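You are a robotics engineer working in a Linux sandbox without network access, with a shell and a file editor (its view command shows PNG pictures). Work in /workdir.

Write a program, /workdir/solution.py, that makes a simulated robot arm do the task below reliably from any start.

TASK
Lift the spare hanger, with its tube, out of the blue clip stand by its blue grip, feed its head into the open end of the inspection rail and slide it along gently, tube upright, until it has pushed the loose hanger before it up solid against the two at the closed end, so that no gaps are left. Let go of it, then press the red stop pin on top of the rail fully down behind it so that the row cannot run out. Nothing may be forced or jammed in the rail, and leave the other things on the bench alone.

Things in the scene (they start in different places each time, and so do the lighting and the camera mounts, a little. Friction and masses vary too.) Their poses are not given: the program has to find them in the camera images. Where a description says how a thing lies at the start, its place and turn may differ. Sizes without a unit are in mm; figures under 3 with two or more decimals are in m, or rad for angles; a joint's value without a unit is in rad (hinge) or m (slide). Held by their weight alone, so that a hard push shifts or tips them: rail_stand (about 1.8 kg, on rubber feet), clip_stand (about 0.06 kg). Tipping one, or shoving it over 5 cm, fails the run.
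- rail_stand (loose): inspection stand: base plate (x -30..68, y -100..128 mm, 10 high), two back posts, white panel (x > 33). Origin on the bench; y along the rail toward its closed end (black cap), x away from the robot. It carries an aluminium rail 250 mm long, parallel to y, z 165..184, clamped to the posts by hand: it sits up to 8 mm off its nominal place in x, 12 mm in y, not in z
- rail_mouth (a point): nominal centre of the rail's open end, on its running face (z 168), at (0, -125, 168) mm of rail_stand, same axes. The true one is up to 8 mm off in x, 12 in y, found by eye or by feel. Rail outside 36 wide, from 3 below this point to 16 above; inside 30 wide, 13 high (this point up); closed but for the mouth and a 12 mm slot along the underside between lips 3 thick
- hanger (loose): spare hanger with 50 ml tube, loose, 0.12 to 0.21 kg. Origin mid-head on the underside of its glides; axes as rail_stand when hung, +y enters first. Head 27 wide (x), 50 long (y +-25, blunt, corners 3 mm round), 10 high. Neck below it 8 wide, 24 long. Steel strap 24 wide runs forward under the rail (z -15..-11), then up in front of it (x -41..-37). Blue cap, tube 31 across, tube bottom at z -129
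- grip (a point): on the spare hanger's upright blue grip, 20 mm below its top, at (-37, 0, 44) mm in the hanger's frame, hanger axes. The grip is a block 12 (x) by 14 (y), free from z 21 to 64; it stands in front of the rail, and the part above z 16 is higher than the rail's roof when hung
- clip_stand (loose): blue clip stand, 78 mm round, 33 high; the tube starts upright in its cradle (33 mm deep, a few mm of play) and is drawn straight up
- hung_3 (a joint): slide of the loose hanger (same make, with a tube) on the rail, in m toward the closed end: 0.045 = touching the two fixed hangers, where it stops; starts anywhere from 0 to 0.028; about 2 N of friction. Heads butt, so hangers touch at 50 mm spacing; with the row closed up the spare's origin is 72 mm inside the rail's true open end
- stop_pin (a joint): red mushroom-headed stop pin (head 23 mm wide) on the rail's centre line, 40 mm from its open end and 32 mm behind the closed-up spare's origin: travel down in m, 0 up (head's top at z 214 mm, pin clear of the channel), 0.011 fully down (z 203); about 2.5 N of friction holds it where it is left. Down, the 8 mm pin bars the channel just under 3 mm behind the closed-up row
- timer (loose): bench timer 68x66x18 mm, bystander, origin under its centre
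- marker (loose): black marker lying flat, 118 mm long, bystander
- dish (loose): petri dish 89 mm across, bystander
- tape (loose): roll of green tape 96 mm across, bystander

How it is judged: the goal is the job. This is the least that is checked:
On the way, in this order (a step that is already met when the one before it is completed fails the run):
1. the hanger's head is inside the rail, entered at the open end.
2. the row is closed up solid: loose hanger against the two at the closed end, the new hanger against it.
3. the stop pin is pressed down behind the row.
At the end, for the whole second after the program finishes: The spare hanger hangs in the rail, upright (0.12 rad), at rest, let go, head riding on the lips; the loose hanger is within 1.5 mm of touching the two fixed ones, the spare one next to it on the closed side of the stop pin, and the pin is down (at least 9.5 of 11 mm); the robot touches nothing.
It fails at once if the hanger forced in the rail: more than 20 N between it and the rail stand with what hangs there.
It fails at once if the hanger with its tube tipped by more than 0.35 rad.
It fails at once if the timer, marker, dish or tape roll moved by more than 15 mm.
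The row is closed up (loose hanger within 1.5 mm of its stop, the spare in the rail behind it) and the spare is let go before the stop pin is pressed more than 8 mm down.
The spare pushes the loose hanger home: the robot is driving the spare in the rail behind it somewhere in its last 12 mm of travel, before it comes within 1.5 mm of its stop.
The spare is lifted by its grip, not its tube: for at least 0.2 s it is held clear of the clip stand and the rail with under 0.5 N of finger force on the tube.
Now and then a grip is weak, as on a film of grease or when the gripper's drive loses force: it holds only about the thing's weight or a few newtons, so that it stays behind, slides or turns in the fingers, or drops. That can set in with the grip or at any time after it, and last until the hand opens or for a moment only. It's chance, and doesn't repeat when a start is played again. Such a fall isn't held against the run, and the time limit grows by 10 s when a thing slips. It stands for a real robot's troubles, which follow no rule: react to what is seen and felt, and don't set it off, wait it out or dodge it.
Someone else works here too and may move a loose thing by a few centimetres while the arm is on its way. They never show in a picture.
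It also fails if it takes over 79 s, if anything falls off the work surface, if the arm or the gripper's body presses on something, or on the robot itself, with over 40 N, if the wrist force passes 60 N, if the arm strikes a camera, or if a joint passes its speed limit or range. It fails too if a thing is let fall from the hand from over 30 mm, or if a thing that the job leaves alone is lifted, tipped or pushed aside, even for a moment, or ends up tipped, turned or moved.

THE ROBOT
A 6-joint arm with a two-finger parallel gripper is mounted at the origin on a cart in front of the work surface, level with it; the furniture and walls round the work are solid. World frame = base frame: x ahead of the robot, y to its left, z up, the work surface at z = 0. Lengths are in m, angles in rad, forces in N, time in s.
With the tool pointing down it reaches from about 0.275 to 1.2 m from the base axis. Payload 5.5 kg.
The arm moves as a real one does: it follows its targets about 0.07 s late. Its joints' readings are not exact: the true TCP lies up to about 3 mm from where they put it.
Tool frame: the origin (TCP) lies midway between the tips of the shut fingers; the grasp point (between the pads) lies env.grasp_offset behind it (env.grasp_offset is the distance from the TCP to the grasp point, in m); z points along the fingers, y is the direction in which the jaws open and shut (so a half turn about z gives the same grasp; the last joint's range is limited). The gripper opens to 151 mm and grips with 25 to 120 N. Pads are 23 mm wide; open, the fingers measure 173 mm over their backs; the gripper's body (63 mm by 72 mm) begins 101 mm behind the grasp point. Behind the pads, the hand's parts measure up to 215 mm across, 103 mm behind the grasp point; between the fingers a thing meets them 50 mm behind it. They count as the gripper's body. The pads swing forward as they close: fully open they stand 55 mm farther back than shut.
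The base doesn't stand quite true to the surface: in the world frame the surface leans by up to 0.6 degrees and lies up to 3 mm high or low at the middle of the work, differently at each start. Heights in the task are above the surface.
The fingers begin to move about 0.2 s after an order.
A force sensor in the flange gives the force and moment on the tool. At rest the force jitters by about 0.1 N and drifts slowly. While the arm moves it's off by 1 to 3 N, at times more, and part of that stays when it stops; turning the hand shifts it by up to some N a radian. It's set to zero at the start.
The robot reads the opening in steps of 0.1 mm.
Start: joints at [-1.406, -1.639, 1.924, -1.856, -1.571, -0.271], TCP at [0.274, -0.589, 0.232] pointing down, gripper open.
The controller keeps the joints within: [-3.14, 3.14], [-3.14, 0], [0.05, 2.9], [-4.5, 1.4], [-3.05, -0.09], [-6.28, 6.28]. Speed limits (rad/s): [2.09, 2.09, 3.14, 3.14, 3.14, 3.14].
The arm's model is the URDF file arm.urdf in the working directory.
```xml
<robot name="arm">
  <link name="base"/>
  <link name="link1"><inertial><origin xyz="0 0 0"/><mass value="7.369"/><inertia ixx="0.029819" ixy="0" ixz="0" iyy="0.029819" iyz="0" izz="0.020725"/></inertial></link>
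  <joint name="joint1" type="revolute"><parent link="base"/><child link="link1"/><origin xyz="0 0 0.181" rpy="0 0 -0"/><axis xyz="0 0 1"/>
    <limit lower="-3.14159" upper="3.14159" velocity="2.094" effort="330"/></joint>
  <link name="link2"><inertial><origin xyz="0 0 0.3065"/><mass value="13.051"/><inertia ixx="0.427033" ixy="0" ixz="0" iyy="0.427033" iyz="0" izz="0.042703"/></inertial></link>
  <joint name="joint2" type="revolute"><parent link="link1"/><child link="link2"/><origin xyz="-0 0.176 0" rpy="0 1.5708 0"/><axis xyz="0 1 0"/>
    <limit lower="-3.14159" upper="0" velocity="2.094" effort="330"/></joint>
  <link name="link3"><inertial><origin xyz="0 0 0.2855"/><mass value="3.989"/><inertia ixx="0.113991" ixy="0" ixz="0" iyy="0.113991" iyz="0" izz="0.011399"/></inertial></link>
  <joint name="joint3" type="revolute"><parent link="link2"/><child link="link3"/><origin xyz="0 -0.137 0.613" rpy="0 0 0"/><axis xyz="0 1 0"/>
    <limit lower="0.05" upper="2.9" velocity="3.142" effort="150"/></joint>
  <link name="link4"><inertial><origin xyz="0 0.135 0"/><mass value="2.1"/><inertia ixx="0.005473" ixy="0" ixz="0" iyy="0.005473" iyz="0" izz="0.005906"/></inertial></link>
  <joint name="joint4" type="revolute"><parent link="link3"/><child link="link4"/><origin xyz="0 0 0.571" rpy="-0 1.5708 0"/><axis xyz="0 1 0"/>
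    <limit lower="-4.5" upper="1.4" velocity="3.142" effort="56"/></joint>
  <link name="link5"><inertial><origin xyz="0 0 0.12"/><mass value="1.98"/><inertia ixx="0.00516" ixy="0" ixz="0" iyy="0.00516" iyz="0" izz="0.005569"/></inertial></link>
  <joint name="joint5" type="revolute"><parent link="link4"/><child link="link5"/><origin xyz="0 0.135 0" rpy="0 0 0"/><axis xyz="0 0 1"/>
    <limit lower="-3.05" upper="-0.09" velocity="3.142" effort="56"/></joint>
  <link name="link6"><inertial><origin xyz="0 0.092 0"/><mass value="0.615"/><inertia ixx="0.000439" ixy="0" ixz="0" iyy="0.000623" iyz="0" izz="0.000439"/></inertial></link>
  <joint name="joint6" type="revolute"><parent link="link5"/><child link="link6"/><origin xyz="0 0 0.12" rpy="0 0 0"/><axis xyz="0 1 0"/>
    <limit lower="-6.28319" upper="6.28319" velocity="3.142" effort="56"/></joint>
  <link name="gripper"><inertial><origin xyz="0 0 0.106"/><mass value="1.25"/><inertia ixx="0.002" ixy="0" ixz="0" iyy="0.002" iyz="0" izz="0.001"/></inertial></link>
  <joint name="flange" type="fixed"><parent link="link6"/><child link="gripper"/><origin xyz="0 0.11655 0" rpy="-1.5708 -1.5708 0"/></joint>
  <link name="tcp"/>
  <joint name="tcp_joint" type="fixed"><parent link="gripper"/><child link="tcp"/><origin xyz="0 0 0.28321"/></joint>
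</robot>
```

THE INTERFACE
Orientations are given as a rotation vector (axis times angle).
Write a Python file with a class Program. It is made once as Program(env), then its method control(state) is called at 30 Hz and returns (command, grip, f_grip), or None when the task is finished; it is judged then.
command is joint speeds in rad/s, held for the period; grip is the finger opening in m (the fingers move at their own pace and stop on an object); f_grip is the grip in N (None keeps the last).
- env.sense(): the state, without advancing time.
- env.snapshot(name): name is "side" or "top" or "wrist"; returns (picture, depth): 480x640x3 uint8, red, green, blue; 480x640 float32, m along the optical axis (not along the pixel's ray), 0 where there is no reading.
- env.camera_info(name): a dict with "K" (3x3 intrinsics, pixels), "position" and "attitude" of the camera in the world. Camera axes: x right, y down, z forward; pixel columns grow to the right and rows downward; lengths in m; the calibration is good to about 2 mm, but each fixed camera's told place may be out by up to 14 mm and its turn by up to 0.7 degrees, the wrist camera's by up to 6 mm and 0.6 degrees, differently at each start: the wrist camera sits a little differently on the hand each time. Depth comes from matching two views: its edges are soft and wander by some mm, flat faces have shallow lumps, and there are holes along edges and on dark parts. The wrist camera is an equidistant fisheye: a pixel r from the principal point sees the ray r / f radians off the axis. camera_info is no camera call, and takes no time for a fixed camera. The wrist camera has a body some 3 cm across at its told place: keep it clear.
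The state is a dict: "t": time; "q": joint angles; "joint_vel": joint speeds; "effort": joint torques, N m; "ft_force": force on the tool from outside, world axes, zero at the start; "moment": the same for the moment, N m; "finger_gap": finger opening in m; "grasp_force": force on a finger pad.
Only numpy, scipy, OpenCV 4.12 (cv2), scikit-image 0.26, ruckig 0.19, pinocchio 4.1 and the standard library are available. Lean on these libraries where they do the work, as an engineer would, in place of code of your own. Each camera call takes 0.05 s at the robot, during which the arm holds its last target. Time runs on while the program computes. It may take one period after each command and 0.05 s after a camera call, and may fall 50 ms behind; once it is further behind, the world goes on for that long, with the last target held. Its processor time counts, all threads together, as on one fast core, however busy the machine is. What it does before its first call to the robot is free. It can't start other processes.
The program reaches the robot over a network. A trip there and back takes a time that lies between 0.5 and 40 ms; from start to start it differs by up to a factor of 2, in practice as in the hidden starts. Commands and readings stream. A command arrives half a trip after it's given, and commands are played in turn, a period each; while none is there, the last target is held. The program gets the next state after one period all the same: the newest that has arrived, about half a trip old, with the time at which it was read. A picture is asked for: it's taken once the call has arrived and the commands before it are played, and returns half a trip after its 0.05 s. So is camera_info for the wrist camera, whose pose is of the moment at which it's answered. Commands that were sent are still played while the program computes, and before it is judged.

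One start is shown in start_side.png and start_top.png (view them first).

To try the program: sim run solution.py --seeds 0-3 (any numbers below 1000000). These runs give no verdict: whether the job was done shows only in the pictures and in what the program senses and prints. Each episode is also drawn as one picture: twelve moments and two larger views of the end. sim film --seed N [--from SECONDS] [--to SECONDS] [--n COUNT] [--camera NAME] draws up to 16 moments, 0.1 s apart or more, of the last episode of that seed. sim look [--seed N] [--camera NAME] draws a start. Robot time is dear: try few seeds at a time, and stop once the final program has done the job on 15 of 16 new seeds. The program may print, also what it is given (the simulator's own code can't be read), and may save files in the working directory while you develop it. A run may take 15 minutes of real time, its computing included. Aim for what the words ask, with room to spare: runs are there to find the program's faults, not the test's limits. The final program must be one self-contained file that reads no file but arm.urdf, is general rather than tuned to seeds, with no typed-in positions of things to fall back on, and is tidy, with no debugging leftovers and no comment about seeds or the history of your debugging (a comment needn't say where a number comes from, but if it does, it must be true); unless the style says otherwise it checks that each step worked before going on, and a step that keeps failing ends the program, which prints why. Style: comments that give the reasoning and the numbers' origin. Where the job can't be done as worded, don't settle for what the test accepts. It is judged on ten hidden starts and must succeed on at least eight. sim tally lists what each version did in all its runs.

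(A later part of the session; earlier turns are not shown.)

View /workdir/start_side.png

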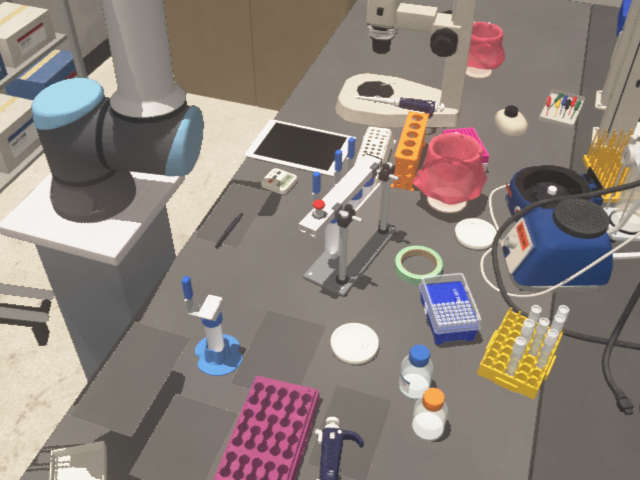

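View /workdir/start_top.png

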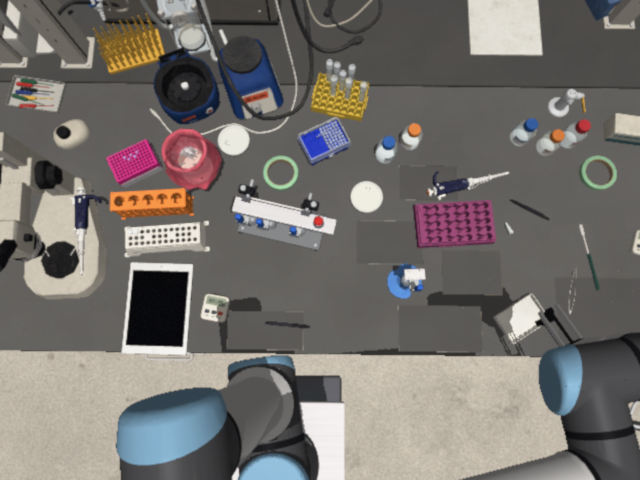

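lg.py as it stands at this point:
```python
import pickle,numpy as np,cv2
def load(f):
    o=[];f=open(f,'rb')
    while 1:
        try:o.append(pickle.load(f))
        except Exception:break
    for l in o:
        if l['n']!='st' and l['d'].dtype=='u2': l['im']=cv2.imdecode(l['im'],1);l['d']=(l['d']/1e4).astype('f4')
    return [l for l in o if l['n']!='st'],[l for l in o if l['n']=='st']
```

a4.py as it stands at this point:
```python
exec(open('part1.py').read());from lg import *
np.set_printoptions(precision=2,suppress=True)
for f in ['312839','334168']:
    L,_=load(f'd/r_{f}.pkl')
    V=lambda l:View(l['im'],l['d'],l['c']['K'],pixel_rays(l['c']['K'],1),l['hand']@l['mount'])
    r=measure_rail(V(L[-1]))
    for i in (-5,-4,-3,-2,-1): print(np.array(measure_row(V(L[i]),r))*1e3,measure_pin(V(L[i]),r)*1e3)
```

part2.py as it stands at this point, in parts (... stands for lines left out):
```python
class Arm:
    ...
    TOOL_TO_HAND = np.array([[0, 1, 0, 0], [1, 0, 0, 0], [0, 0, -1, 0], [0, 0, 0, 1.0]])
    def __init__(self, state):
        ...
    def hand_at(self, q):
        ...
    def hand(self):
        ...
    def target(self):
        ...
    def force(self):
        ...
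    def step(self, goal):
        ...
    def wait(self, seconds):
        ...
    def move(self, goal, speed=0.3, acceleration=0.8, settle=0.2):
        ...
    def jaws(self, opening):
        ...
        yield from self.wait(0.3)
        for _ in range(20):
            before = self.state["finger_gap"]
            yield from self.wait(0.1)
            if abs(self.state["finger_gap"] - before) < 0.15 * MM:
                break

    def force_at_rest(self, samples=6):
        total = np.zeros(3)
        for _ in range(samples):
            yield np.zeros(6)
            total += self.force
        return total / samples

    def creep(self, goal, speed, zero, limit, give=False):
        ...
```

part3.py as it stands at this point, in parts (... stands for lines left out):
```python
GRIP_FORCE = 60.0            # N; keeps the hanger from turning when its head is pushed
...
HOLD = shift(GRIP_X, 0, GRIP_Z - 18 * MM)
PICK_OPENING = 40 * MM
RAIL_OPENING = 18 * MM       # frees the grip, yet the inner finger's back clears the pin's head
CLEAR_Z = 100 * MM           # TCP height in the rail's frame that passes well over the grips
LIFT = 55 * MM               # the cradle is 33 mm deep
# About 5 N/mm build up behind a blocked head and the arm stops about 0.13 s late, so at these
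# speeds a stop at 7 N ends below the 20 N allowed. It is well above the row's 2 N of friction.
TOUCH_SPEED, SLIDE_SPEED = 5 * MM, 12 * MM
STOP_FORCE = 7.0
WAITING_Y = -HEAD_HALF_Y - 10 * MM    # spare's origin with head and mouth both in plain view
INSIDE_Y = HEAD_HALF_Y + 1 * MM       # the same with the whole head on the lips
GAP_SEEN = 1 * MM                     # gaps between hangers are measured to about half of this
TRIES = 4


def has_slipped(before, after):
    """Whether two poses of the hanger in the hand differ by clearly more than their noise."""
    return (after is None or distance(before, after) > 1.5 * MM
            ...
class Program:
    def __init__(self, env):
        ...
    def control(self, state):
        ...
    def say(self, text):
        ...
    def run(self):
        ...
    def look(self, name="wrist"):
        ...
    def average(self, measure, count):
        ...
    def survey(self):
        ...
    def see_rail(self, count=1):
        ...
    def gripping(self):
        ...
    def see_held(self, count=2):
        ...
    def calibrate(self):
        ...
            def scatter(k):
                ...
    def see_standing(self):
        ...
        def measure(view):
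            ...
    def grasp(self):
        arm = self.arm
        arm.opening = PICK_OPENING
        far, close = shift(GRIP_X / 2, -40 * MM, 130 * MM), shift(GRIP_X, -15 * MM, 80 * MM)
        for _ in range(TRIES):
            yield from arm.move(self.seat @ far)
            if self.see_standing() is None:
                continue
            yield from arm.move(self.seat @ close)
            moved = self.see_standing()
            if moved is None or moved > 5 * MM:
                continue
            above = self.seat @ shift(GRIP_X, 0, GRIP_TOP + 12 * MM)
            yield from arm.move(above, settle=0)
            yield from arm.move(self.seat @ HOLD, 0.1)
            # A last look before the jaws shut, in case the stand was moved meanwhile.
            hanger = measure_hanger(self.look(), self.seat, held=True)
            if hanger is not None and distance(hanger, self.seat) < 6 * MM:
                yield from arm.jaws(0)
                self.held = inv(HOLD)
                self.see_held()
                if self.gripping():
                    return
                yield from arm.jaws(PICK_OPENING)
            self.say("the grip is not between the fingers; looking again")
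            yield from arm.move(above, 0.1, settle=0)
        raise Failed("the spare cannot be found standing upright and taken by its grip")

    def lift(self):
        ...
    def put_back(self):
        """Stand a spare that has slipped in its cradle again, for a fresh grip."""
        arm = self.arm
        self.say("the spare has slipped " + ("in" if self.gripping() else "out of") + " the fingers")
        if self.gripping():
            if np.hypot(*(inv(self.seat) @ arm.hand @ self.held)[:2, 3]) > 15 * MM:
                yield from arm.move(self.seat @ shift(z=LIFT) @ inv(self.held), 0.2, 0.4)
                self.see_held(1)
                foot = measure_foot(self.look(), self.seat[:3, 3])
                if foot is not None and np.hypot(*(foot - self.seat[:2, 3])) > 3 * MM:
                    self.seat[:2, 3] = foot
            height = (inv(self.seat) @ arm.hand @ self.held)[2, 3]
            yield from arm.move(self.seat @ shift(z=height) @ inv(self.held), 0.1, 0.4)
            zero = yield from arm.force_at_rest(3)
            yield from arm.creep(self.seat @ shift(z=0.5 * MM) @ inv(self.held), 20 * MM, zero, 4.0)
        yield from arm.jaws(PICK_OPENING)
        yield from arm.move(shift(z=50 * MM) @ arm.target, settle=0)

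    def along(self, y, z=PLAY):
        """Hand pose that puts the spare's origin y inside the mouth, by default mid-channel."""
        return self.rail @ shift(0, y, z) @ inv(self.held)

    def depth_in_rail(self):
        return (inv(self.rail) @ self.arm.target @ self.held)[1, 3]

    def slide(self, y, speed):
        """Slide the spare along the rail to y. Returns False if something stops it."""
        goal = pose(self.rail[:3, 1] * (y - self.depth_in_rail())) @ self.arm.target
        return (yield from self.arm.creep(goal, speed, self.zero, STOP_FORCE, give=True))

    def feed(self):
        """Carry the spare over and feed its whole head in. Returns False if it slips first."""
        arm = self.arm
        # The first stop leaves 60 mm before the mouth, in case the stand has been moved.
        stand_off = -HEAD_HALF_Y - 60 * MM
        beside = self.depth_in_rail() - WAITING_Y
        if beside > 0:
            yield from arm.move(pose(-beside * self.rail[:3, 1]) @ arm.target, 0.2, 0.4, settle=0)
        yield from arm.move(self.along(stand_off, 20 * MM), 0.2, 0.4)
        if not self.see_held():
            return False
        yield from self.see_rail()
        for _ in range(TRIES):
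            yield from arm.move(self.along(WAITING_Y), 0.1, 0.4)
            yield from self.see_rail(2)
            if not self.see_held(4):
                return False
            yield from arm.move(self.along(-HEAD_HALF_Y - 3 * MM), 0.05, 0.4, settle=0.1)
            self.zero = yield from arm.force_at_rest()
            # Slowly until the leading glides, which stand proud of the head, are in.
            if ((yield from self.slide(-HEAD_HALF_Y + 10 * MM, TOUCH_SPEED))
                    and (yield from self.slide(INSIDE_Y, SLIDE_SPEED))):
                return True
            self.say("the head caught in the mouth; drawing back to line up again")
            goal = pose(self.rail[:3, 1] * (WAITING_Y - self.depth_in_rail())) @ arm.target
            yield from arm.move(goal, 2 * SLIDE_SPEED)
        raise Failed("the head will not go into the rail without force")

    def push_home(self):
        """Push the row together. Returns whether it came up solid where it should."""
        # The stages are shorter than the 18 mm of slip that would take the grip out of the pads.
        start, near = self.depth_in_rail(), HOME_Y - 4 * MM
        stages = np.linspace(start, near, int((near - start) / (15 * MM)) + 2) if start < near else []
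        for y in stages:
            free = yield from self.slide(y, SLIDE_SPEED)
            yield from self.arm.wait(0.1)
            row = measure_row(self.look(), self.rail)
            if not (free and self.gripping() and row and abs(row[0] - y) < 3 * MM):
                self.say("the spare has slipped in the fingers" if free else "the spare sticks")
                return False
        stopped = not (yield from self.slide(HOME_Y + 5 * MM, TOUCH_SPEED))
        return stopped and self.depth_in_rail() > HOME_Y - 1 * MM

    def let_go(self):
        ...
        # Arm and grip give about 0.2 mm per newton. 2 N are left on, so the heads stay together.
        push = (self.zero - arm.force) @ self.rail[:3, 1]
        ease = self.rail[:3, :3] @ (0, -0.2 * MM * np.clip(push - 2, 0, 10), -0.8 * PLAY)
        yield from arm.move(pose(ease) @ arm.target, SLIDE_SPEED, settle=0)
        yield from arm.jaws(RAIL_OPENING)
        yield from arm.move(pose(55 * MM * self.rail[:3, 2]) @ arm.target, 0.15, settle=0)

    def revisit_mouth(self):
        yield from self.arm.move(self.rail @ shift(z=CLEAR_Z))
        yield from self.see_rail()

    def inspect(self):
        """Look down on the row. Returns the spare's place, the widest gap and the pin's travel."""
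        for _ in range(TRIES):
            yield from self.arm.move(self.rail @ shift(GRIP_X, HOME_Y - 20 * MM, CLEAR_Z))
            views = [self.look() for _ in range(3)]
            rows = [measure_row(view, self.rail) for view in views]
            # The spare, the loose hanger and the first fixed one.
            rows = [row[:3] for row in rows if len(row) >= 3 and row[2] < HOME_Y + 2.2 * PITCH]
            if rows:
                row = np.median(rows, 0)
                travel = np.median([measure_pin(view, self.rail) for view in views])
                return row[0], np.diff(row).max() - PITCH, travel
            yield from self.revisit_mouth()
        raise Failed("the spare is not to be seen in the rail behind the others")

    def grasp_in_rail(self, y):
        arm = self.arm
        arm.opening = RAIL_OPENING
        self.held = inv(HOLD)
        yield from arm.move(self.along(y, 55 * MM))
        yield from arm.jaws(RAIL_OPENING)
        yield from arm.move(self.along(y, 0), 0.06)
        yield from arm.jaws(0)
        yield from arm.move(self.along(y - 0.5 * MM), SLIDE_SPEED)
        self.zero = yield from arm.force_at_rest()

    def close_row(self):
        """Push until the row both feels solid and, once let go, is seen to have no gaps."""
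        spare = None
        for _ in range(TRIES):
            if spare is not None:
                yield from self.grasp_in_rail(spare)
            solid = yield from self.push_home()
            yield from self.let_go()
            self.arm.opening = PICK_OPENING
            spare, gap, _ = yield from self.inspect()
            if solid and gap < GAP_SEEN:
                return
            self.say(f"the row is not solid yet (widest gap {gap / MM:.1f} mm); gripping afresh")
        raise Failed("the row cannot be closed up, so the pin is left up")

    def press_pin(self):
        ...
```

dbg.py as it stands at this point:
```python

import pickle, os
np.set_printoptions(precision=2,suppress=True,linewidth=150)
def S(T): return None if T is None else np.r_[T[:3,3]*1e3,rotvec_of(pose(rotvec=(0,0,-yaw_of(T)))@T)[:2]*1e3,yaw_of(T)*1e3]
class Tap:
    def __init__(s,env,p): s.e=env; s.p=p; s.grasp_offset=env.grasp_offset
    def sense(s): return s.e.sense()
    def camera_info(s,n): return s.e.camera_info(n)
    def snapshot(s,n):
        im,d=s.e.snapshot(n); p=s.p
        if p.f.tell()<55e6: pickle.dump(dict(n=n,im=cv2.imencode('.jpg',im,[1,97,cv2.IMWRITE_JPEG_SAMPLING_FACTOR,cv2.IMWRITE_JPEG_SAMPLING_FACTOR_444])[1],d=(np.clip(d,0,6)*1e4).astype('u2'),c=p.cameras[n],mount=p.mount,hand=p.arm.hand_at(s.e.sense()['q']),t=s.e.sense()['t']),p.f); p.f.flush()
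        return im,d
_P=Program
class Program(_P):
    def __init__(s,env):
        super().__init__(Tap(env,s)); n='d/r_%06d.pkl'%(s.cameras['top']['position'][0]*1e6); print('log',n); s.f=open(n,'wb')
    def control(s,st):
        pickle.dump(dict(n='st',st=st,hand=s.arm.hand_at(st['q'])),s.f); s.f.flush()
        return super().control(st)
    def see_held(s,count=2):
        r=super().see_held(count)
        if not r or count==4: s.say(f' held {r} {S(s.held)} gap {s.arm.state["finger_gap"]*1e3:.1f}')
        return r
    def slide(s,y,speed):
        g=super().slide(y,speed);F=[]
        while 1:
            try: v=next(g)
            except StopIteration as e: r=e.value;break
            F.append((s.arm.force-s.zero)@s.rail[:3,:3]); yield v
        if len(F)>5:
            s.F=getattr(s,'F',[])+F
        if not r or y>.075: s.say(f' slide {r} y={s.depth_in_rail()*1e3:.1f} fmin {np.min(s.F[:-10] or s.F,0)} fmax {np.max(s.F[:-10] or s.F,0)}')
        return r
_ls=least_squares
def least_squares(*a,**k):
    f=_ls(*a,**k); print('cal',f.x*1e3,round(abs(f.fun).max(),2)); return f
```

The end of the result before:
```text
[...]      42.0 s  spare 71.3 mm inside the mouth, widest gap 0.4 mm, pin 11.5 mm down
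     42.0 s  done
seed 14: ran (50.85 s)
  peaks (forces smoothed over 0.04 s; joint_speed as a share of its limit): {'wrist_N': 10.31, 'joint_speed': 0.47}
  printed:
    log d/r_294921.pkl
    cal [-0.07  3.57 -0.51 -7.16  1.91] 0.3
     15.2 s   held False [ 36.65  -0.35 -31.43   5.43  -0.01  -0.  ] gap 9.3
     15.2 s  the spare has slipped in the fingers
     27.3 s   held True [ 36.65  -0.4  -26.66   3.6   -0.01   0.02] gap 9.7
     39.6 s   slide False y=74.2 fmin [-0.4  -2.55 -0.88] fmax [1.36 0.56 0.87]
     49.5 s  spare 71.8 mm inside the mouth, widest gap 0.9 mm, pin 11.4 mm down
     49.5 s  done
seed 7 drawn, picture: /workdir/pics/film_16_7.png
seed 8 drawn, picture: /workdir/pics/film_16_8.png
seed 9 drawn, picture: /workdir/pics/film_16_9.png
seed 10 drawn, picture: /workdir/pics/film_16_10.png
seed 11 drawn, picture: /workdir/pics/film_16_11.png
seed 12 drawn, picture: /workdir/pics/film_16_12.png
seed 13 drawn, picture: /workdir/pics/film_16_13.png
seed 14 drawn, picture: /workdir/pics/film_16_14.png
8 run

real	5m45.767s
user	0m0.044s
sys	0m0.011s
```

```bash
cd /workdir; cat > a6.py <<'E'
exec(open('part1.py').read());from lg import *
np.set_printoptions(precision=2,suppress=True,linewidth=150)
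for f,a,b in [('314811',12.3,17),('294921',12.8,17),('334764',16.2,20.4)]:
    L,T=load(f'd/r_{f}.pkl');print(f,[round(l['t'],2) for l in L if a<l['t']<b])
    for l in T[::4]:
        s=l['st']
        if a<s['t']<b: print(round(s['t'],2),l['hand'][:3,3]*1e3,s['ft_force'],round(s['finger_gap']*1e3,1),round(s['grasp_force'],1))
V=lambda l:View(l['im'],l['d'],l['c']['K'],pixel_rays(l['c']['K'],1),l['hand']@l['mount'])
for f in '314811 306545 315183 325879 293939 293787 334764 294921'.split():
    L,T=load(f'd/r_{f}.pkl');r=measure_rail(V(L[-4]))
    print(f,[np.array(measure_row(V(L[i]),r))*1e3 for i in (-6,-5,-2,-1)])
E
python3 a6.py; sim film --seed 14 --from 12.5 --to 20 --n 12 --camera wrist
```

```text
314811 [13.0, 13.65, 13.7, 14.53, 14.57]
12.41 [ 425.84 -278.02  183.94] [-4.47 -1.5   0.08] 40.0 0.0
12.54 [ 425.9  -277.96  170.66] [-4.25 -1.69 -0.34] 40.0 0.0
12.68 [ 425.77 -277.69  160.15] [-3.54 -0.77 -0.66] 40.0 0.0
12.81 [ 425.83 -277.74  158.25] [-3.82 -1.26  0.51] 40.0 0.0
12.94 [ 425.92 -277.86  158.42] [-3.89 -1.21  0.5 ] 40.0 0.0
13.13 [ 425.93 -277.87  158.45] [-3.82 -1.05  0.76] 40.0 0.0
13.27 [ 425.93 -277.87  158.45] [-3.83 -1.27  0.41] 31.0 0.0
13.4 [ 425.94 -277.93  158.5 ] [-9.2  -1.79 17.87] 10.4 43.2
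13.53 [ 426.12 -278.21  158.86] [-4.15 -1.92  5.28] 9.7 60.5
13.77 [ 425.95 -277.96  158.55] [-4.26 -1.69  1.35] 11.5 11.8
13.9 [ 425.79 -277.72  159.79] [-4.23 -1.6  -2.08] 11.5 11.5
14.03 [ 425.76 -277.78  166.09] [-3.85 -1.79 -2.12] 9.4 62.6
14.17 [ 425.88 -277.97  172.75] [-4.44 -2.43 -0.69] 9.4 62.6
14.3 [ 425.91 -278.01  174.45] [-4.66 -2.14 -1.42] 9.4 62.6
14.43 [ 425.81 -277.89  174.33] [-4.76 -2.31 -1.6 ] 9.4 62.6
14.68 [ 425.89 -277.79  174.3 ] [-4.94 -2.24 -1.51] 9.4 62.6
14.81 [ 426.22 -277.59  174.19] [-4.64 -2.07 -1.53] 9.4 62.6
14.94 [ 426.23 -277.59  174.19] [-4.44 -2.44 -1.53] 9.4 62.6
15.07 [ 426.23 -277.59  174.19] [-4.46 -2.21 -1.68] 9.4 62.6
15.21 [ 426.29 -277.65  172.9 ] [-4.3  -2.29 -1.65] 9.4 62.6
15.34 [ 426.25 -277.57  170.17] [-4.17 -2.24 -0.9 ] 9.4 62.6
15.47 [ 426.25 -277.55  167.52] [-4.24 -1.63 -1.34] 9.4 62.6
15.61 [ 426.26 -277.53  164.88] [-4.47 -1.76 -1.27] 9.4 62.6
15.74 [ 426.23 -277.46  162.45] [-4.29 -1.75 -1.68] 9.4 62.6
15.88 [ 426.25 -277.49  162.26] [-4.26 -1.46 -0.98] 9.4 62.6
16.01 [ 426.34 -277.6   162.41] [-4.26 -1.49  0.48] 29.0 0.0
16.14 [ 426.35 -277.61  162.43] [-4.43 -1.74  0.38] 40.0 0.0
16.27 [ 426.35 -277.61  162.43] [-4.15 -1.79  0.33] 40.0 0.0
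16.41 [ 426.27 -277.51  162.9 ] [-3.99 -1.9  -0.56] 40.0 0.0
16.54 [ 426.11 -277.3   170.81] [-3.5  -0.87 -1.76] 40.0 0.0
16.68 [ 426.26 -277.5   189.7 ] [-2.78 -1.12  0.09] 40.0 0.0
16.81 [ 426.52 -277.83  207.14] [-3.15 -1.79  1.45] 40.0 0.0
16.94 [ 426.53 -277.84  212.63] [-4.44 -1.83  0.14] 40.0 0.0
294921 [13.62, 14.28, 14.32, 15.15, 15.2]
12.93 [ 373.9  -245.12  192.92] [-0.01  1.31 -0.05] 40.0 0.0
13.07 [ 373.89 -245.14  179.5 ] [ 0.26  1.97 -0.87] 40.0 0.0
13.2 [ 373.93 -245.21  166.31] [ 0.55  1.49 -0.04] 40.0 0.0
13.33 [ 373.78 -245.    157.81] [ 0.25  0.63 -0.94] 40.0 0.0
13.47 [ 373.91 -245.18  157.18] [0.32 0.92 0.29] 40.0 0.0
13.66 [ 373.96 -245.25  157.3 ] [0.07 1.06 0.06] 40.0 0.0
13.79 [ 373.96 -245.25  157.3 ] [0.17 1.17 0.07] 40.0 0.0
13.93 [ 373.96 -245.25  157.3 ] [0.15 0.89 0.11] 25.6 0.0
14.06 [ 374.15 -245.61  157.73] [-1.06  1.83  4.35] 9.7 60.6
14.19 [ 374.13 -245.57  157.7 ] [-0.71  1.34  4.59] 9.7 60.5
14.43 [ 374.11 -245.53  157.73] [0.3  0.98 2.2 ] 9.7 60.2
14.56 [ 373.78 -245.    159.74] [-0.01  0.7  -3.46] 9.7 59.6
14.69 [ 373.81 -245.04  166.84] [ 0.17  0.35 -1.47] 9.7 59.6
14.82 [ 373.92 -245.19  172.48] [ 0.67  0.72 -1.3 ] 11.5 13.6
14.96 [ 373.87 -245.11  173.24] [ 0.28  0.72 -2.18] 9.3 63.7
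15.09 [ 373.83 -245.05  173.16] [ 0.67  0.71 -1.92] 9.3 63.7
15.33 [ 373.89 -244.96  173.13] [ 1.01  0.35 -1.94] 9.3 63.7
15.47 [ 374.09 -244.48  172.97] [ 0.56  0.7  -1.65] 9.3 63.7
15.6 [ 374.11 -244.47  172.99] [ 0.58  0.51 -1.83] 9.3 63.7
15.73 [ 374.11 -244.49  172.99] [ 0.44  0.64 -1.84] 9.3 63.7
15.87 [ 374.16 -244.57  171.69] [ 0.03  0.86 -1.64] 9.3 63.7
16.0 [ 374.13 -244.52  168.97] [-0.27  1.28 -1.9 ] 9.3 63.7
16.13 [ 374.13 -244.53  166.32] [ 0.41  1.04 -1.53] 9.3 63.7
16.27 [ 374.14 -244.54  163.69] [ 0.51  0.83 -1.91] 9.3 63.7
16.4 [ 374.11 -244.51  163.01] [ 0.91  0.42 -1.57] 9.3 63.7
16.53 [ 374.2  -244.63  163.18] [0.53 0.42 0.03] 23.6 0.0
16.67 [ 374.23 -244.66  163.23] [0.54 0.53 0.01] 39.9 0.0
16.8 [ 374.23 -244.66  163.23] [ 0.67  0.64 -0.12] 40.0 0.0
16.93 [ 374.21 -244.63  163.35] [ 0.92  0.35 -0.27] 40.0 0.0
334764 [17.25, 17.31, 17.36, 18.55, 18.6, 18.66, 18.71, 18.77, 18.82]
16.33 [ 516.5  -222.09  216.06] [ 4.74 -2.05 -1.99] 9.7 59.6
16.47 [ 533.35 -201.59  216.35] [ 4.47 -1.98 -1.16] 9.7 59.6
16.6 [ 548.27 -183.39  216.6 ] [ 4.93 -1.24 -1.81] 9.7 59.6
16.73 [ 558.91 -170.4   216.8 ] [ 5.59 -1.15 -1.81] 9.7 59.6
16.87 [ 565.03 -162.94  216.86] [ 5.38 -0.84 -1.65] 9.7 59.6
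17.0 [ 566.9  -160.68  216.88] [ 5.16 -2.12 -1.37] 9.7 59.6
17.13 [ 566.95 -160.63  216.89] [ 5.07 -2.38 -1.87] 9.7 59.6
17.43 [ 566.93 -160.66  216.89] [ 5.06 -2.44 -1.57] 9.7 59.6
17.56 [ 567.15 -159.3   216.41] [ 4.94 -3.43 -1.01] 9.7 59.6
17.69 [ 568.05 -152.42  213.85] [ 4.5  -2.44 -1.17] 9.7 59.6
17.82 [ 569.47 -140.66  209.46] [ 3.09 -2.58 -1.19] 9.7 59.6
17.96 [ 571.01 -128.21  204.82] [ 4.45 -2.44 -0.98] 9.7 59.6
18.09 [ 572.33 -117.15  200.69] [ 5.01 -1.45 -1.25] 9.7 59.6
18.23 [ 572.98 -111.63  198.62] [ 4.37 -1.54 -1.92] 9.7 59.6
18.36 [ 573.13 -110.96  198.4 ] [ 4.79 -1.99 -1.86] 9.7 59.6
18.49 [ 573.15 -111.02  198.43] [ 4.62 -2.08 -1.58] 9.7 59.6
18.95 [ 573.11 -110.76  198.43] [ 4.81 -2.79 -1.66] 9.7 59.6
19.08 [ 572.51 -107.11  198.43] [ 5.04 -2.82 -1.52] 9.7 59.6
19.22 [ 571.45 -100.62  198.44] [ 5.38 -2.46 -1.35] 9.7 59.6
19.35 [570.38 -94.02 198.46] [ 5.3  -1.78 -0.92] 9.7 59.6
19.48 [569.31 -87.43 198.47] [ 4.82 -1.88 -1.11] 9.7 59.6
19.62 [568.24 -80.85 198.48] [ 4.92 -1.47 -1.43] 9.7 59.6
19.75 [567.26 -74.93 198.48] [ 4.63 -1.37 -1.46] 9.7 59.6
19.88 [566.96 -73.03 198.49] [ 4.88 -2.17 -1.18] 9.7 59.6
20.02 [566.96 -73.04 198.49] [ 4.74 -2.2  -1.  ] 9.7 59.6
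20.15 [566.96 -73.05 198.49] [ 4.49 -2.37 -1.15] 9.7 59.6
20.28 [567.   -72.72 198.48] [ 4.79 -2.29 -1.2 ] 9.7 59.6
314811 [array([ 71.26, 120.68, 170.93, 216.83]), array([ 70.9 , 120.9 , 166.37]), array([ 71.1 , 120.68, 170.9 , 216.81]), array([ 71.22, 120.66, 170.86, 216.76])]
306545 [array([ 71.69, 121.35, 171.78, 218.27]), array([ 71.7 , 121.39, 171.82, 218.28]), array([ 71.65, 121.45, 171.8 , 217.6 ]), array([ 71.63, 121.39, 171.77, 217.64])]
315183 [array([ 71.71, 121.4 , 171.86, 215.05]), array([ 71.81, 121.32, 171.84, 215.12]), array([ 71.33, 121.39, 171.84, 214.79]), array([ 71.39, 121.43, 171.84, 214.85])]
325879 [array([ 71.97, 121.35, 171.61, 219.97]), array([ 71.92, 121.34, 171.64, 220.  ]), array([ 71.96, 121.64, 171.58, 219.36]), array([ 71.98, 121.63, 171.57, 219.28])]
293939 [array([ 71.65, 121.16, 171.4 , 221.37]), array([ 71.58, 121.12, 171.45, 221.33]), array([ 71.26, 121.21, 171.25, 221.05]), array([ 71.22, 121.24, 171.25, 221.  ])]
293787 [array([ 71.4 , 120.88, 171.04, 213.4 ]), array([ 71.35, 120.86, 171.1 , 213.55]), array([ 71.4 , 120.79, 171.16, 213.44]), array([ 71.33, 120.88, 171.2 , 213.41])]
334764 [array([ 71.38, 121.03, 171.38, 214.66]), array([ 71.38, 121.  , 171.36, 214.72]), array([ 71.26, 121.16, 171.4 , 214.56]), array([ 71.32, 121.1 , 171.39, 214.51])]
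294921 [array([ 71.92, 121.83, 172.21, 219.21]), array([ 71.96, 121.74, 172.3 , 219.26]), array([ 71.88, 121.66, 172.51, 218.24]), array([ 71.84, 121.7 , 172.54, 218.26])]
picture: /workdir/pics/part_0_14.png
```

```bash
cd /workdir; cat > ed.py <<'E'
def sub(f,*prs):
    s=open(f).read()
    for a,b in prs:
        if isinstance(a,tuple): a=s[s.index(a[0]):s.index(a[1]) if a[1] else None]
        assert s.count(a)==1,(s.count(a),a)
        s=s.replace(a,b)
    open(f,'w').write(s)
E
python3 - <<'E'
from ed import sub
sub('part2.py',('''    def force_at_rest''','''    def clamp(self):
        """Shut the jaws on the 12 mm grip, the last bit slowly: at full pace they jolt it down."""
        yield from self.jaws(18 * MM)
        for self.opening in np.linspace(18 * MM, 7 * MM, 16):
            yield np.zeros(6)
        yield from self.jaws(0)

    def force_at_rest'''))
sub('part3.py',
('''                yield from arm.jaws(0)
                self.held''','''                yield from arm.clamp()
                self.held'''),
('''        yield from arm.jaws(0)
        yield from arm.move(self.along(y - 0.5''','''        yield from arm.clamp()
        yield from arm.move(self.along(y - 0.5'''),
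(('    def slide(self','    def push_home'),'''    def slid_to(self, y):
        """The hand's present pose, moved along the rail until the spare's origin is at y."""
        return pose(self.rail[:3, 1] * (y - self.depth_in_rail())) @ self.arm.target

    def slide(self, y, speed):
        """Slide the spare along the rail to y. Returns False if something stops it."""
        return (yield from self.arm.creep(self.slid_to(y), speed, self.zero, STOP_FORCE, give=True))

    def feed(self):
        """Carry the spare over and feed its whole head in. Returns False if it slips first."""
        arm = self.arm
        for _ in range(TRIES):
            # The mouth is always approached from in front, by way of a stop well short of it.
            if self.depth_in_rail() > STAND_OFF_Y + 25 * MM:
                yield from arm.move(self.slid_to(STAND_OFF_Y + 25 * MM), 0.2, 0.4, settle=0)
            yield from arm.move(self.along(STAND_OFF_Y, 20 * MM), 0.2, 0.4)
            if not self.see_held():
                return False
            yield from self.see_rail()
            expected = self.rail
            yield from arm.move(self.along(WAITING_Y), 0.1, 0.4)
            if not self.see_held(4):
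                return False
            yield from self.see_rail(2)
            if distance(expected, self.rail) > 4 * MM:
                self.say("the rail has been moved; lining up again")
            elif (yield from self.enter()):
                return True
            else:
                self.say("the head did not go in; drawing back to line up again")
                yield from arm.move(self.slid_to(WAITING_Y), 2 * SLIDE_SPEED)
        raise Failed("the head will not go into the rail without force")

    def enter(self):
        """Feed the lined-up head in. Returns whether it ran free with the rail still in place."""
        arm = self.arm
        yield from arm.move(self.along(-HEAD_HALF_Y - 3 * MM), 0.05, 0.4, settle=0.1)
        self.zero = yield from arm.force_at_rest()
        knob = shift(y=PIN_Y)
        # Slowly until the leading glides, which stand proud of the head, are in.
        for y, speed in ((-HEAD_HALF_Y + 10 * MM, TOUCH_SPEED), (INSIDE_Y, SLIDE_SPEED)):
            if not (yield from self.slide(y, speed)):
                return False
            rail = find_rail(self.look())
            if rail is None or distance(rail @ knob, self.rail @ knob) > 8 * MM:
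                return False
        return True

'''),
(('    def revisit_mouth','    def grasp_in_rail'),'''    def revisit_mouth(self):
        yield from self.arm.move(self.rail @ shift(z=CLEAR_Z))
        yield from self.see_rail()

    def inspect_row(self):
        """Look down on the row. Returns the spare's place and the widest gap ahead of it."""
        self.arm.opening = PICK_OPENING
        for _ in range(TRIES):
            # From here the camera is past the first fixed hanger, and sees the same edge of its
            # grip as of the loose hanger's and, between the open fingers, the spare's.
            yield from self.arm.move(self.rail @ shift(GRIP_X, HOME_Y + 20 * MM, CLEAR_Z))
            rows = [measure_row(self.look(), self.rail) for _ in range(3)]
            rows = [row[:3] for row in rows if len(row) >= 3 and row[2] < HOME_Y + 2.2 * PITCH]
            if rows:
                row = np.median(rows, 0)
                return row[0], np.diff(row).max() - PITCH
            yield from self.revisit_mouth()
        raise Failed("the spare is not to be seen in the rail behind the others")

'''),
(('            self.arm.opening = PICK_OPENING\n            spare, gap',None),'''            spare, gap = yield from self.inspect_row()
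            self.say(f"spare {spare / MM:.1f} mm inside the mouth, widest gap {gap / MM:.1f} mm, "
                     f"end stop {'felt' if solid else 'not felt'}")
            if solid and gap < GAP_SEEN:
                return
        raise Failed("the row cannot be closed up, so the pin is left up")

    def press_pin(self):
        """Press with the shut fingertips until the pin bottoms, then look at the result."""
        arm = self.arm
        arm.opening = 0.0
        yield from self.revisit_mouth()
        # The camera's height on the hand, and so the pin's, is uncertain by 6 mm.
        margin = 9 * MM
        for _ in range(TRIES):
            crown = self.rail @ shift(0, PIN_Y, PIN_UP_Z)
            yield from arm.move(crown @ shift(z=35 * MM), settle=0)
            yield from arm.move(crown @ shift(z=margin), 0.1)
            zero = yield from arm.force_at_rest()
            yield from arm.creep(crown @ shift(z=-PIN_TRAVEL - margin), 7 * MM, zero, STOP_FORCE)
            yield from arm.move(crown @ shift(z=35 * MM), 0.1, settle=0)
            yield from self.revisit_mouth()
            travel = np.median([measure_pin(self.look(), self.rail) for _ in range(3)])
            self.say(f"pin {travel / MM:.1f} mm down")
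            if travel > PIN_TRAVEL - 0.6 * MM:
                return
        raise Failed("the stop pin will not go fully down")
'''),
('''WAITING_Y = -HEAD_HALF_Y - 10 * MM    # spare's origin with head and mouth both in plain view
INSIDE_Y = HEAD_HALF_Y + 1 * MM       # the same with the whole head on the lips
''','''# Places of the spare's origin along the rail.
STAND_OFF_Y = -HEAD_HALF_Y - 60 * MM  # clear of the rail even if that was moved a few cm
WAITING_Y = -HEAD_HALF_Y - 10 * MM    # head and mouth both in plain view
INSIDE_Y = HEAD_HALF_Y + 1 * MM       # the whole head is over the lips

'''),
('''        if self.gripping():
            if np.hypot(*(inv(self.seat) @ arm.hand @ self.held)[:2, 3]) > 15 * MM:
''','''        if self.gripping():
            if np.hypot(*(inv(self.seat) @ arm.hand @ self.held)[:2, 3]) > 15 * MM:
                yield from self.clear_mouth()
'''),
('''            if self.depth_in_rail() > STAND_OFF_Y + 25 * MM:
                yield from arm.move(self.slid_to(STAND_OFF_Y + 25 * MM), 0.2, 0.4, settle=0)
''','''            yield from self.clear_mouth()
'''),
('''    def feed(self)''','''    def clear_mouth(self):
        """Back the spare off along the rail until it can pass sideways before the mouth."""
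        y = (STAND_OFF_Y + WAITING_Y) / 2
        if self.depth_in_rail() > y:
            yield from self.arm.move(shift(z=15 * MM) @ self.slid_to(y), 0.2, 0.4, settle=0)

    def feed(self)'''))
sub('dbg.py',("        return super().control(st)","""        w=s.arm.opening==0 and s.held is not None and st['finger_gap']>.004 and st['grasp_force']<40
        if w!=getattr(s,'w',False): print(round(st['t'],2),'weak',w,round(st['grasp_force'],1))
        s.w=w
        return super().control(st)"""))
E
cat > inj.py <<'E'
_Q=Program
class Program(_Q):
    """Exercise the recoveries with false readings: one false slip at the mouth, one bad aim, one early let-go."""
    n=0;e=0;p=0
    def see_held(s,count=2):
        r=super().see_held(count)
        if count==4:
            s.n+=1
            if s.n==1: return False
        return r
    def enter(s):
        s.e+=1
        if s.e==1: s.rail=s.rail@shift(z=-.003)
        return (yield from super().enter())
    def push_home(s):
        s.p+=1
        if s.p==1:
            yield from s.slide(.04,SLIDE_SPEED); return False
        return (yield from super().push_home())
E
rm d/r_*; cat part1.py part2.py part3.py dbg.py inj.py > t.py; sim run t.py --seeds 15-16
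```

```text
seed 15: ran (72.04 s)
  peaks (forces smoothed over 0.04 s; joint_speed as a share of its limit): {'wrist_N': 10.86, 'joint_speed': 0.47}
  printed:
    log d/r_308230.pkl
    cal [ 6.75  0.47 11.29 -6.54  2.01] 0.2
     19.6 s   held True [ 36.63   0.54 -26.72  -0.46  -0.01   0.05] gap 9.5
     19.6 s  the spare has slipped in the fingers
    31.59 weak True 19.0
    31.69 weak False 50.1
     37.4 s   held True [ 36.56   0.31 -26.65   3.91  -0.03   0.05] gap 9.5
     48.1 s  spare 41.5 mm inside the mouth, widest gap 32.4 mm, end stop not felt
    51.64 weak True 19.7
    51.71 weak False 41.1
     54.1 s  the spare has slipped in the fingers
     56.5 s  spare 50.8 mm inside the mouth, widest gap 19.8 mm, end stop not felt
    60.05 weak True 19.7
    60.12 weak False 41.0
     61.2 s  the spare has slipped in the fingers
     63.6 s  spare 50.2 mm inside the mouth, widest gap 19.8 mm, end stop not felt
    67.16 weak True 19.7
    67.22 weak False 41.0
     68.3 s  the spare has slipped in the fingers
     70.7 s  spare 49.9 mm inside the mouth, widest gap 19.8 mm, end stop not felt
     70.7 s  giving up: the row cannot be closed up, so the pin is left up
seed 16: stopped at 99.01 s: out of time (99.01 s, 0.05 s of it while the program computed)
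  peaks (forces smoothed over 0.04 s; joint_speed as a share of its limit): {'wrist_N': 10.28, 'joint_speed': 0.47}; upsets: ['rail_stand was moved 20 mm at 18.7 s']
  printed:
    log d/r_296655.pkl
    cal [1.68 3.74 4.72 0.51 2.68] 0.19
     19.4 s   held True [ 35.88   0.78 -26.93  -1.66  -0.02   0.05] gap 9.4
     19.4 s  the spare has slipped in the fingers
    31.27 weak True 18.0
    31.37 weak False 48.4
     31.8 s   held False [ 36.65   1.44 -26.83  12.51   0.     0.  ] gap 9.5
    36.73 weak True 22.2
    36.79 weak False 64.8
     37.1 s   held False [ 35.47   1.06 -30.8    4.6    0.02   0.08] gap 8.8
     37.1 s  the spare has slipped in the fingers
    49.02 weak True 18.1
    49.12 weak False 48.4
    52.81 weak True 19.7
    52.88 weak False 64.1
     53.5 s   held False [ 36.41   0.9  -29.76   5.58  -0.01   0.03] gap 9.0
     53.5 s  the spare has slipped in the fingers
    64.67 weak True 18.1
    64.77 weak False 48.4
     70.6 s   held True [ 35.79   0.13 -26.9    2.56   0.     0.05] gap 9.4
     81.2 s  spare 39.3 mm inside the mouth, widest gap 18.3 mm, end stop not felt
    84.81 weak True 19.1
    84.88 weak False 40.6
     89.8 s   slide False y=73.2 fmin [-1.15 -3.24 -1.1 ] fmax [0.86 0.25 6.25]
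     92.2 s  spare 70.7 mm inside the mouth, widest gap 0.2 mm, end stop felt
    92.19 weak True 0.0
    92.62 weak False 0.0
seed 15 drawn, picture: /workdir/pics/film_18_15.png
seed 16 drawn, picture: /workdir/pics/film_18_16.png
2 run
```

```bash
cd /workdir; cat > a7.py <<'E'
exec(open('part1.py').read());from lg import *
np.set_printoptions(precision=2,suppress=True,linewidth=150)
V=lambda l:View(l['im'],l['d'],l['c']['K'],pixel_rays(l['c']['K'],1),l['hand']@l['mount'])
L,T=load('d/r_308230.pkl')
r=measure_rail(V([l for l in L if l['t']<37.7][-1]))
for l in T[::8]:
    s=l['st']
    if 38<s['t']<55 or 59.5<s['t']<62: print(round(s['t'],2),(inv(r)@l['hand'])[:3,3]*1e3,s['ft_force']@r[:3,:3],round(s['finger_gap']*1e3,1),round(s['grasp_force'],1))
o=[]
for l in L:
    if 40<l['t']<62: print(round(l['t'],2),(inv(r)@l['hand'])[:3,3]*1e3,np.array(measure_row(V(l),r))*1e3); o.append(l['im'][...,::-1])
cv2.imwrite('m.png',np.vstack([np.hstack(o[:3]),np.hstack([o[5],o[6],o[-1]])]))
E
python3 a7.py
```

View /workdir/m.png

```text
38.17 [-36.78 -28.15  24.88] [-1.75 -4.18 -1.01] 9.5 59.7
38.44 [-36.78 -27.66  24.89] [-1.79 -3.97 -1.25] 9.5 59.7
38.71 [-36.78 -26.33  24.89] [-2.66 -3.96 -1.  ] 9.5 59.7
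38.98 [-36.78 -25.02  24.89] [-1.97 -3.87 -1.19] 9.5 59.7
39.24 [-36.78 -23.7   24.89] [-1.94 -3.23 -1.24] 9.5 59.7
39.51 [-36.78 -22.38  24.89] [-2.01 -3.41 -0.95] 9.5 59.7
39.77 [-36.78 -21.07  24.89] [-2.09 -3.4  -1.43] 9.5 59.7
40.04 [-36.78 -19.75  24.89] [-1.9  -3.54 -1.39] 9.5 59.7
40.31 [-36.77 -18.44  24.89] [-2.02 -3.72 -1.55] 9.5 59.7
40.58 [-36.74 -17.18  24.93] [-1.95 -4.89 -0.59] 9.5 59.8
40.84 [-36.6  -16.08  25.11] [-2.41 -6.77  1.3 ] 9.5 60.1
41.16 [-36.24 -14.01  25.61] [-2.09 -7.04  5.23] 9.5 61.0
41.42 [-36.27 -10.58  25.88] [-2.   -5.1   3.94] 9.5 60.7
41.69 [-36.38  -7.34  25.99] [-2.28 -4.32  2.81] 9.5 60.5
41.96 [-36.46  -4.13  26.06] [-2.19 -4.65  2.13] 9.5 60.4
42.23 [-36.52  -0.93  26.11] [-2.29 -4.61  1.98] 9.5 60.3
42.49 [-36.55   2.27  26.15] [-2.11 -4.23  1.53] 9.5 60.2
42.76 [-36.59   5.46  26.18] [-2.27 -4.3   1.48] 9.5 60.2
43.02 [-36.62   8.65  26.21] [-2.3  -3.91  0.98] 9.5 60.2
43.29 [-36.63  11.84  26.22] [-2.   -4.26  1.32] 9.5 60.2
43.56 [-36.64  15.03  26.24] [-2.03 -4.73  1.22] 9.5 60.1
43.83 [-36.66  18.22  26.26] [-2.52 -4.26  1.06] 9.5 60.1
44.09 [-36.66  21.4   26.27] [-1.68 -3.86  0.61] 9.5 60.1
44.36 [-36.66  24.59  26.27] [-1.95 -4.05  1.1 ] 9.5 60.1
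44.68 [-36.63  27.6   26.33] [-2.25 -5.95  1.39] 9.5 60.2
44.95 [-36.65  30.68  26.34] [-1.88 -6.07  0.56] 9.5 60.2
45.22 [-36.64  33.79  26.35] [-2.23 -5.77  0.81] 9.5 60.2
45.48 [-36.64  36.91  26.36] [-2.23 -5.78  1.17] 9.5 60.2
45.75 [-36.65  39.58  26.37] [-1.81 -5.68  0.75] 9.5 60.1
46.02 [-36.27  39.57  25.81] [-5.6  -5.41 10.59] 9.5 62.0
46.28 [-36.7   39.79  25.15] [-2.04 -3.27  0.45] 18.0 0.0
46.55 [-36.98  39.81  27.9 ] [-2.29 -3.06 -1.97] 18.0 0.0
46.82 [-36.71  39.8   61.93] [-2.14 -3.44  0.11] 18.0 0.0
47.08 [-36.5   39.79  80.37] [-1.99 -3.17  0.14] 18.0 0.0
47.35 [-36.86  51.98  83.91] [-1.89 -4.51  0.33] 32.3 0.0
47.62 [-36.91  87.55  95.61] [-1.71 -2.28  0.81] 40.0 0.0
47.88 [-37.02  92.06  96.95] [-1.8  -3.35  0.21] 40.0 0.0
48.31 [-36.92  86.9   95.13] [-1.39 -1.71  0.31] 36.2 0.0
48.58 [-37.06  51.93  81.79] [-2.74 -4.22 -0.73] 18.0 0.0
48.84 [-37.05  41.45  77.88] [-1.99 -3.25  0.4 ] 18.0 0.0
49.11 [-37.03  41.54  77.94] [-1.95 -2.91  0.25] 18.0 0.0
49.38 [-37.03  41.54  77.93] [-2.14 -3.    0.28] 18.0 0.0
49.64 [-36.94  41.56  69.69] [-2.1  -3.55  0.81] 18.0 0.0
49.91 [-37.02  41.54  53.56] [-2.52 -3.39  1.05] 18.0 0.0
50.17 [-37.02  41.54  37.55] [-2.18 -3.42  1.07] 18.0 0.0
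50.44 [-37.21  41.56  23.4 ] [-2.09 -2.98 -0.33] 18.0 0.0
50.71 [-37.03  41.54  22.93] [-2.31 -3.27  0.57] 18.0 0.0
50.98 [-37.03  41.54  22.93] [-2.32 -3.04  0.29] 18.0 0.0
51.24 [-37.03  41.54  22.94] [-2.02 -3.26  0.51] 18.0 0.0
51.51 [-37.03  41.54  22.94] [-2.06 -3.04  0.61] 13.7 0.0
51.77 [-36.78  41.49  23.31] [-4.27 -3.35  5.73] 9.7 59.2
52.04 [-36.78  41.49  23.32] [-4.18 -3.39  5.48] 9.7 59.2
52.31 [-37.14  41.05  24.29] [-2.4  -3.15 -1.66] 9.7 59.6
52.58 [-37.2   41.06  24.24] [-2.6  -2.93 -1.86] 9.7 59.6
52.9 [-37.22  41.27  24.23] [-2.51 -3.42 -1.66] 9.7 59.6
53.17 [-37.19  44.13  24.25] [-3.2  -4.57 -0.94] 9.7 59.6
53.43 [-37.19  47.3   24.26] [-2.68 -5.34 -0.92] 9.7 59.6
53.7 [-37.18  50.47  24.26] [-2.49 -5.24 -1.43] 9.7 59.6
53.97 [-37.18  53.64  24.26] [-2.41 -5.6  -1.38] 9.7 59.6
54.28 [-37.17  54.41  24.25] [-2.38 -5.04 -1.03] 9.7 59.6
54.55 [-36.89  54.24  23.49] [-4.51 -5.28  5.  ] 9.7 60.8
54.82 [-37.02  54.37  23.24] [-2.51 -3.73  0.91] 18.0 0.0
59.52 [-37.02  50.78  22.93] [-1.56 -2.81  0.62] 18.0 0.0
59.78 [-37.02  50.78  22.94] [-1.72 -2.77  0.46] 16.6 0.0
60.05 [-36.94  50.75  23.04] [-2.41 -3.41  2.61] 11.3 19.7
60.32 [-36.84  50.74  23.23] [-3.54 -2.96  4.85] 9.7 59.3
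60.58 [-37.04  50.54  23.66] [-1.79 -2.75 -1.55] 9.7 59.6
60.85 [-37.2   50.3   24.24] [-1.78 -2.88 -1.42] 9.7 59.6
61.12 [-37.2   50.3   24.23] [-1.68 -2.78 -1.71] 9.7 59.6
61.43 [-37.17  50.3   24.13] [-1.29 -2.58 -1.49] 9.7 59.6
61.7 [-36.95  50.28  23.38] [-2.91 -2.77  3.04] 9.7 60.5
61.97 [-37.02  50.28  23.24] [-1.68 -2.64  0.6 ] 18.0 0.0
40.96 [-36.51 -15.62  25.23] [-14.96  76.82]
44.45 [-36.66  25.58  26.27] [ 25.61  77.32 167.64]
47.97 [-37.02  92.02  96.94] [ 39.08  88.9  170.51 220.55]
48.02 [-37.02  92.02  96.94] [ 39.18  88.97 170.51 220.64]
48.08 [-37.02  92.01  96.94] [ 39.21  88.96 170.53 220.56]
52.83 [-37.2   41.06  24.23] [ 38.43  89.04 170.88]
54.12 [-37.18  54.42  24.26] [ 51.86 101.88 170.99]
56.41 [-37.02  92.02  96.94] [ 51.86 101.48 170.51 220.55]
56.46 [-37.02  92.01  96.94] [ 51.89 101.49 170.52 220.6 ]
56.52 [-37.02  92.01  96.94] [ 51.8  101.47 170.55 220.57]
61.23 [-37.2   50.3   24.23] [ 51.2  101.72 170.84]
```

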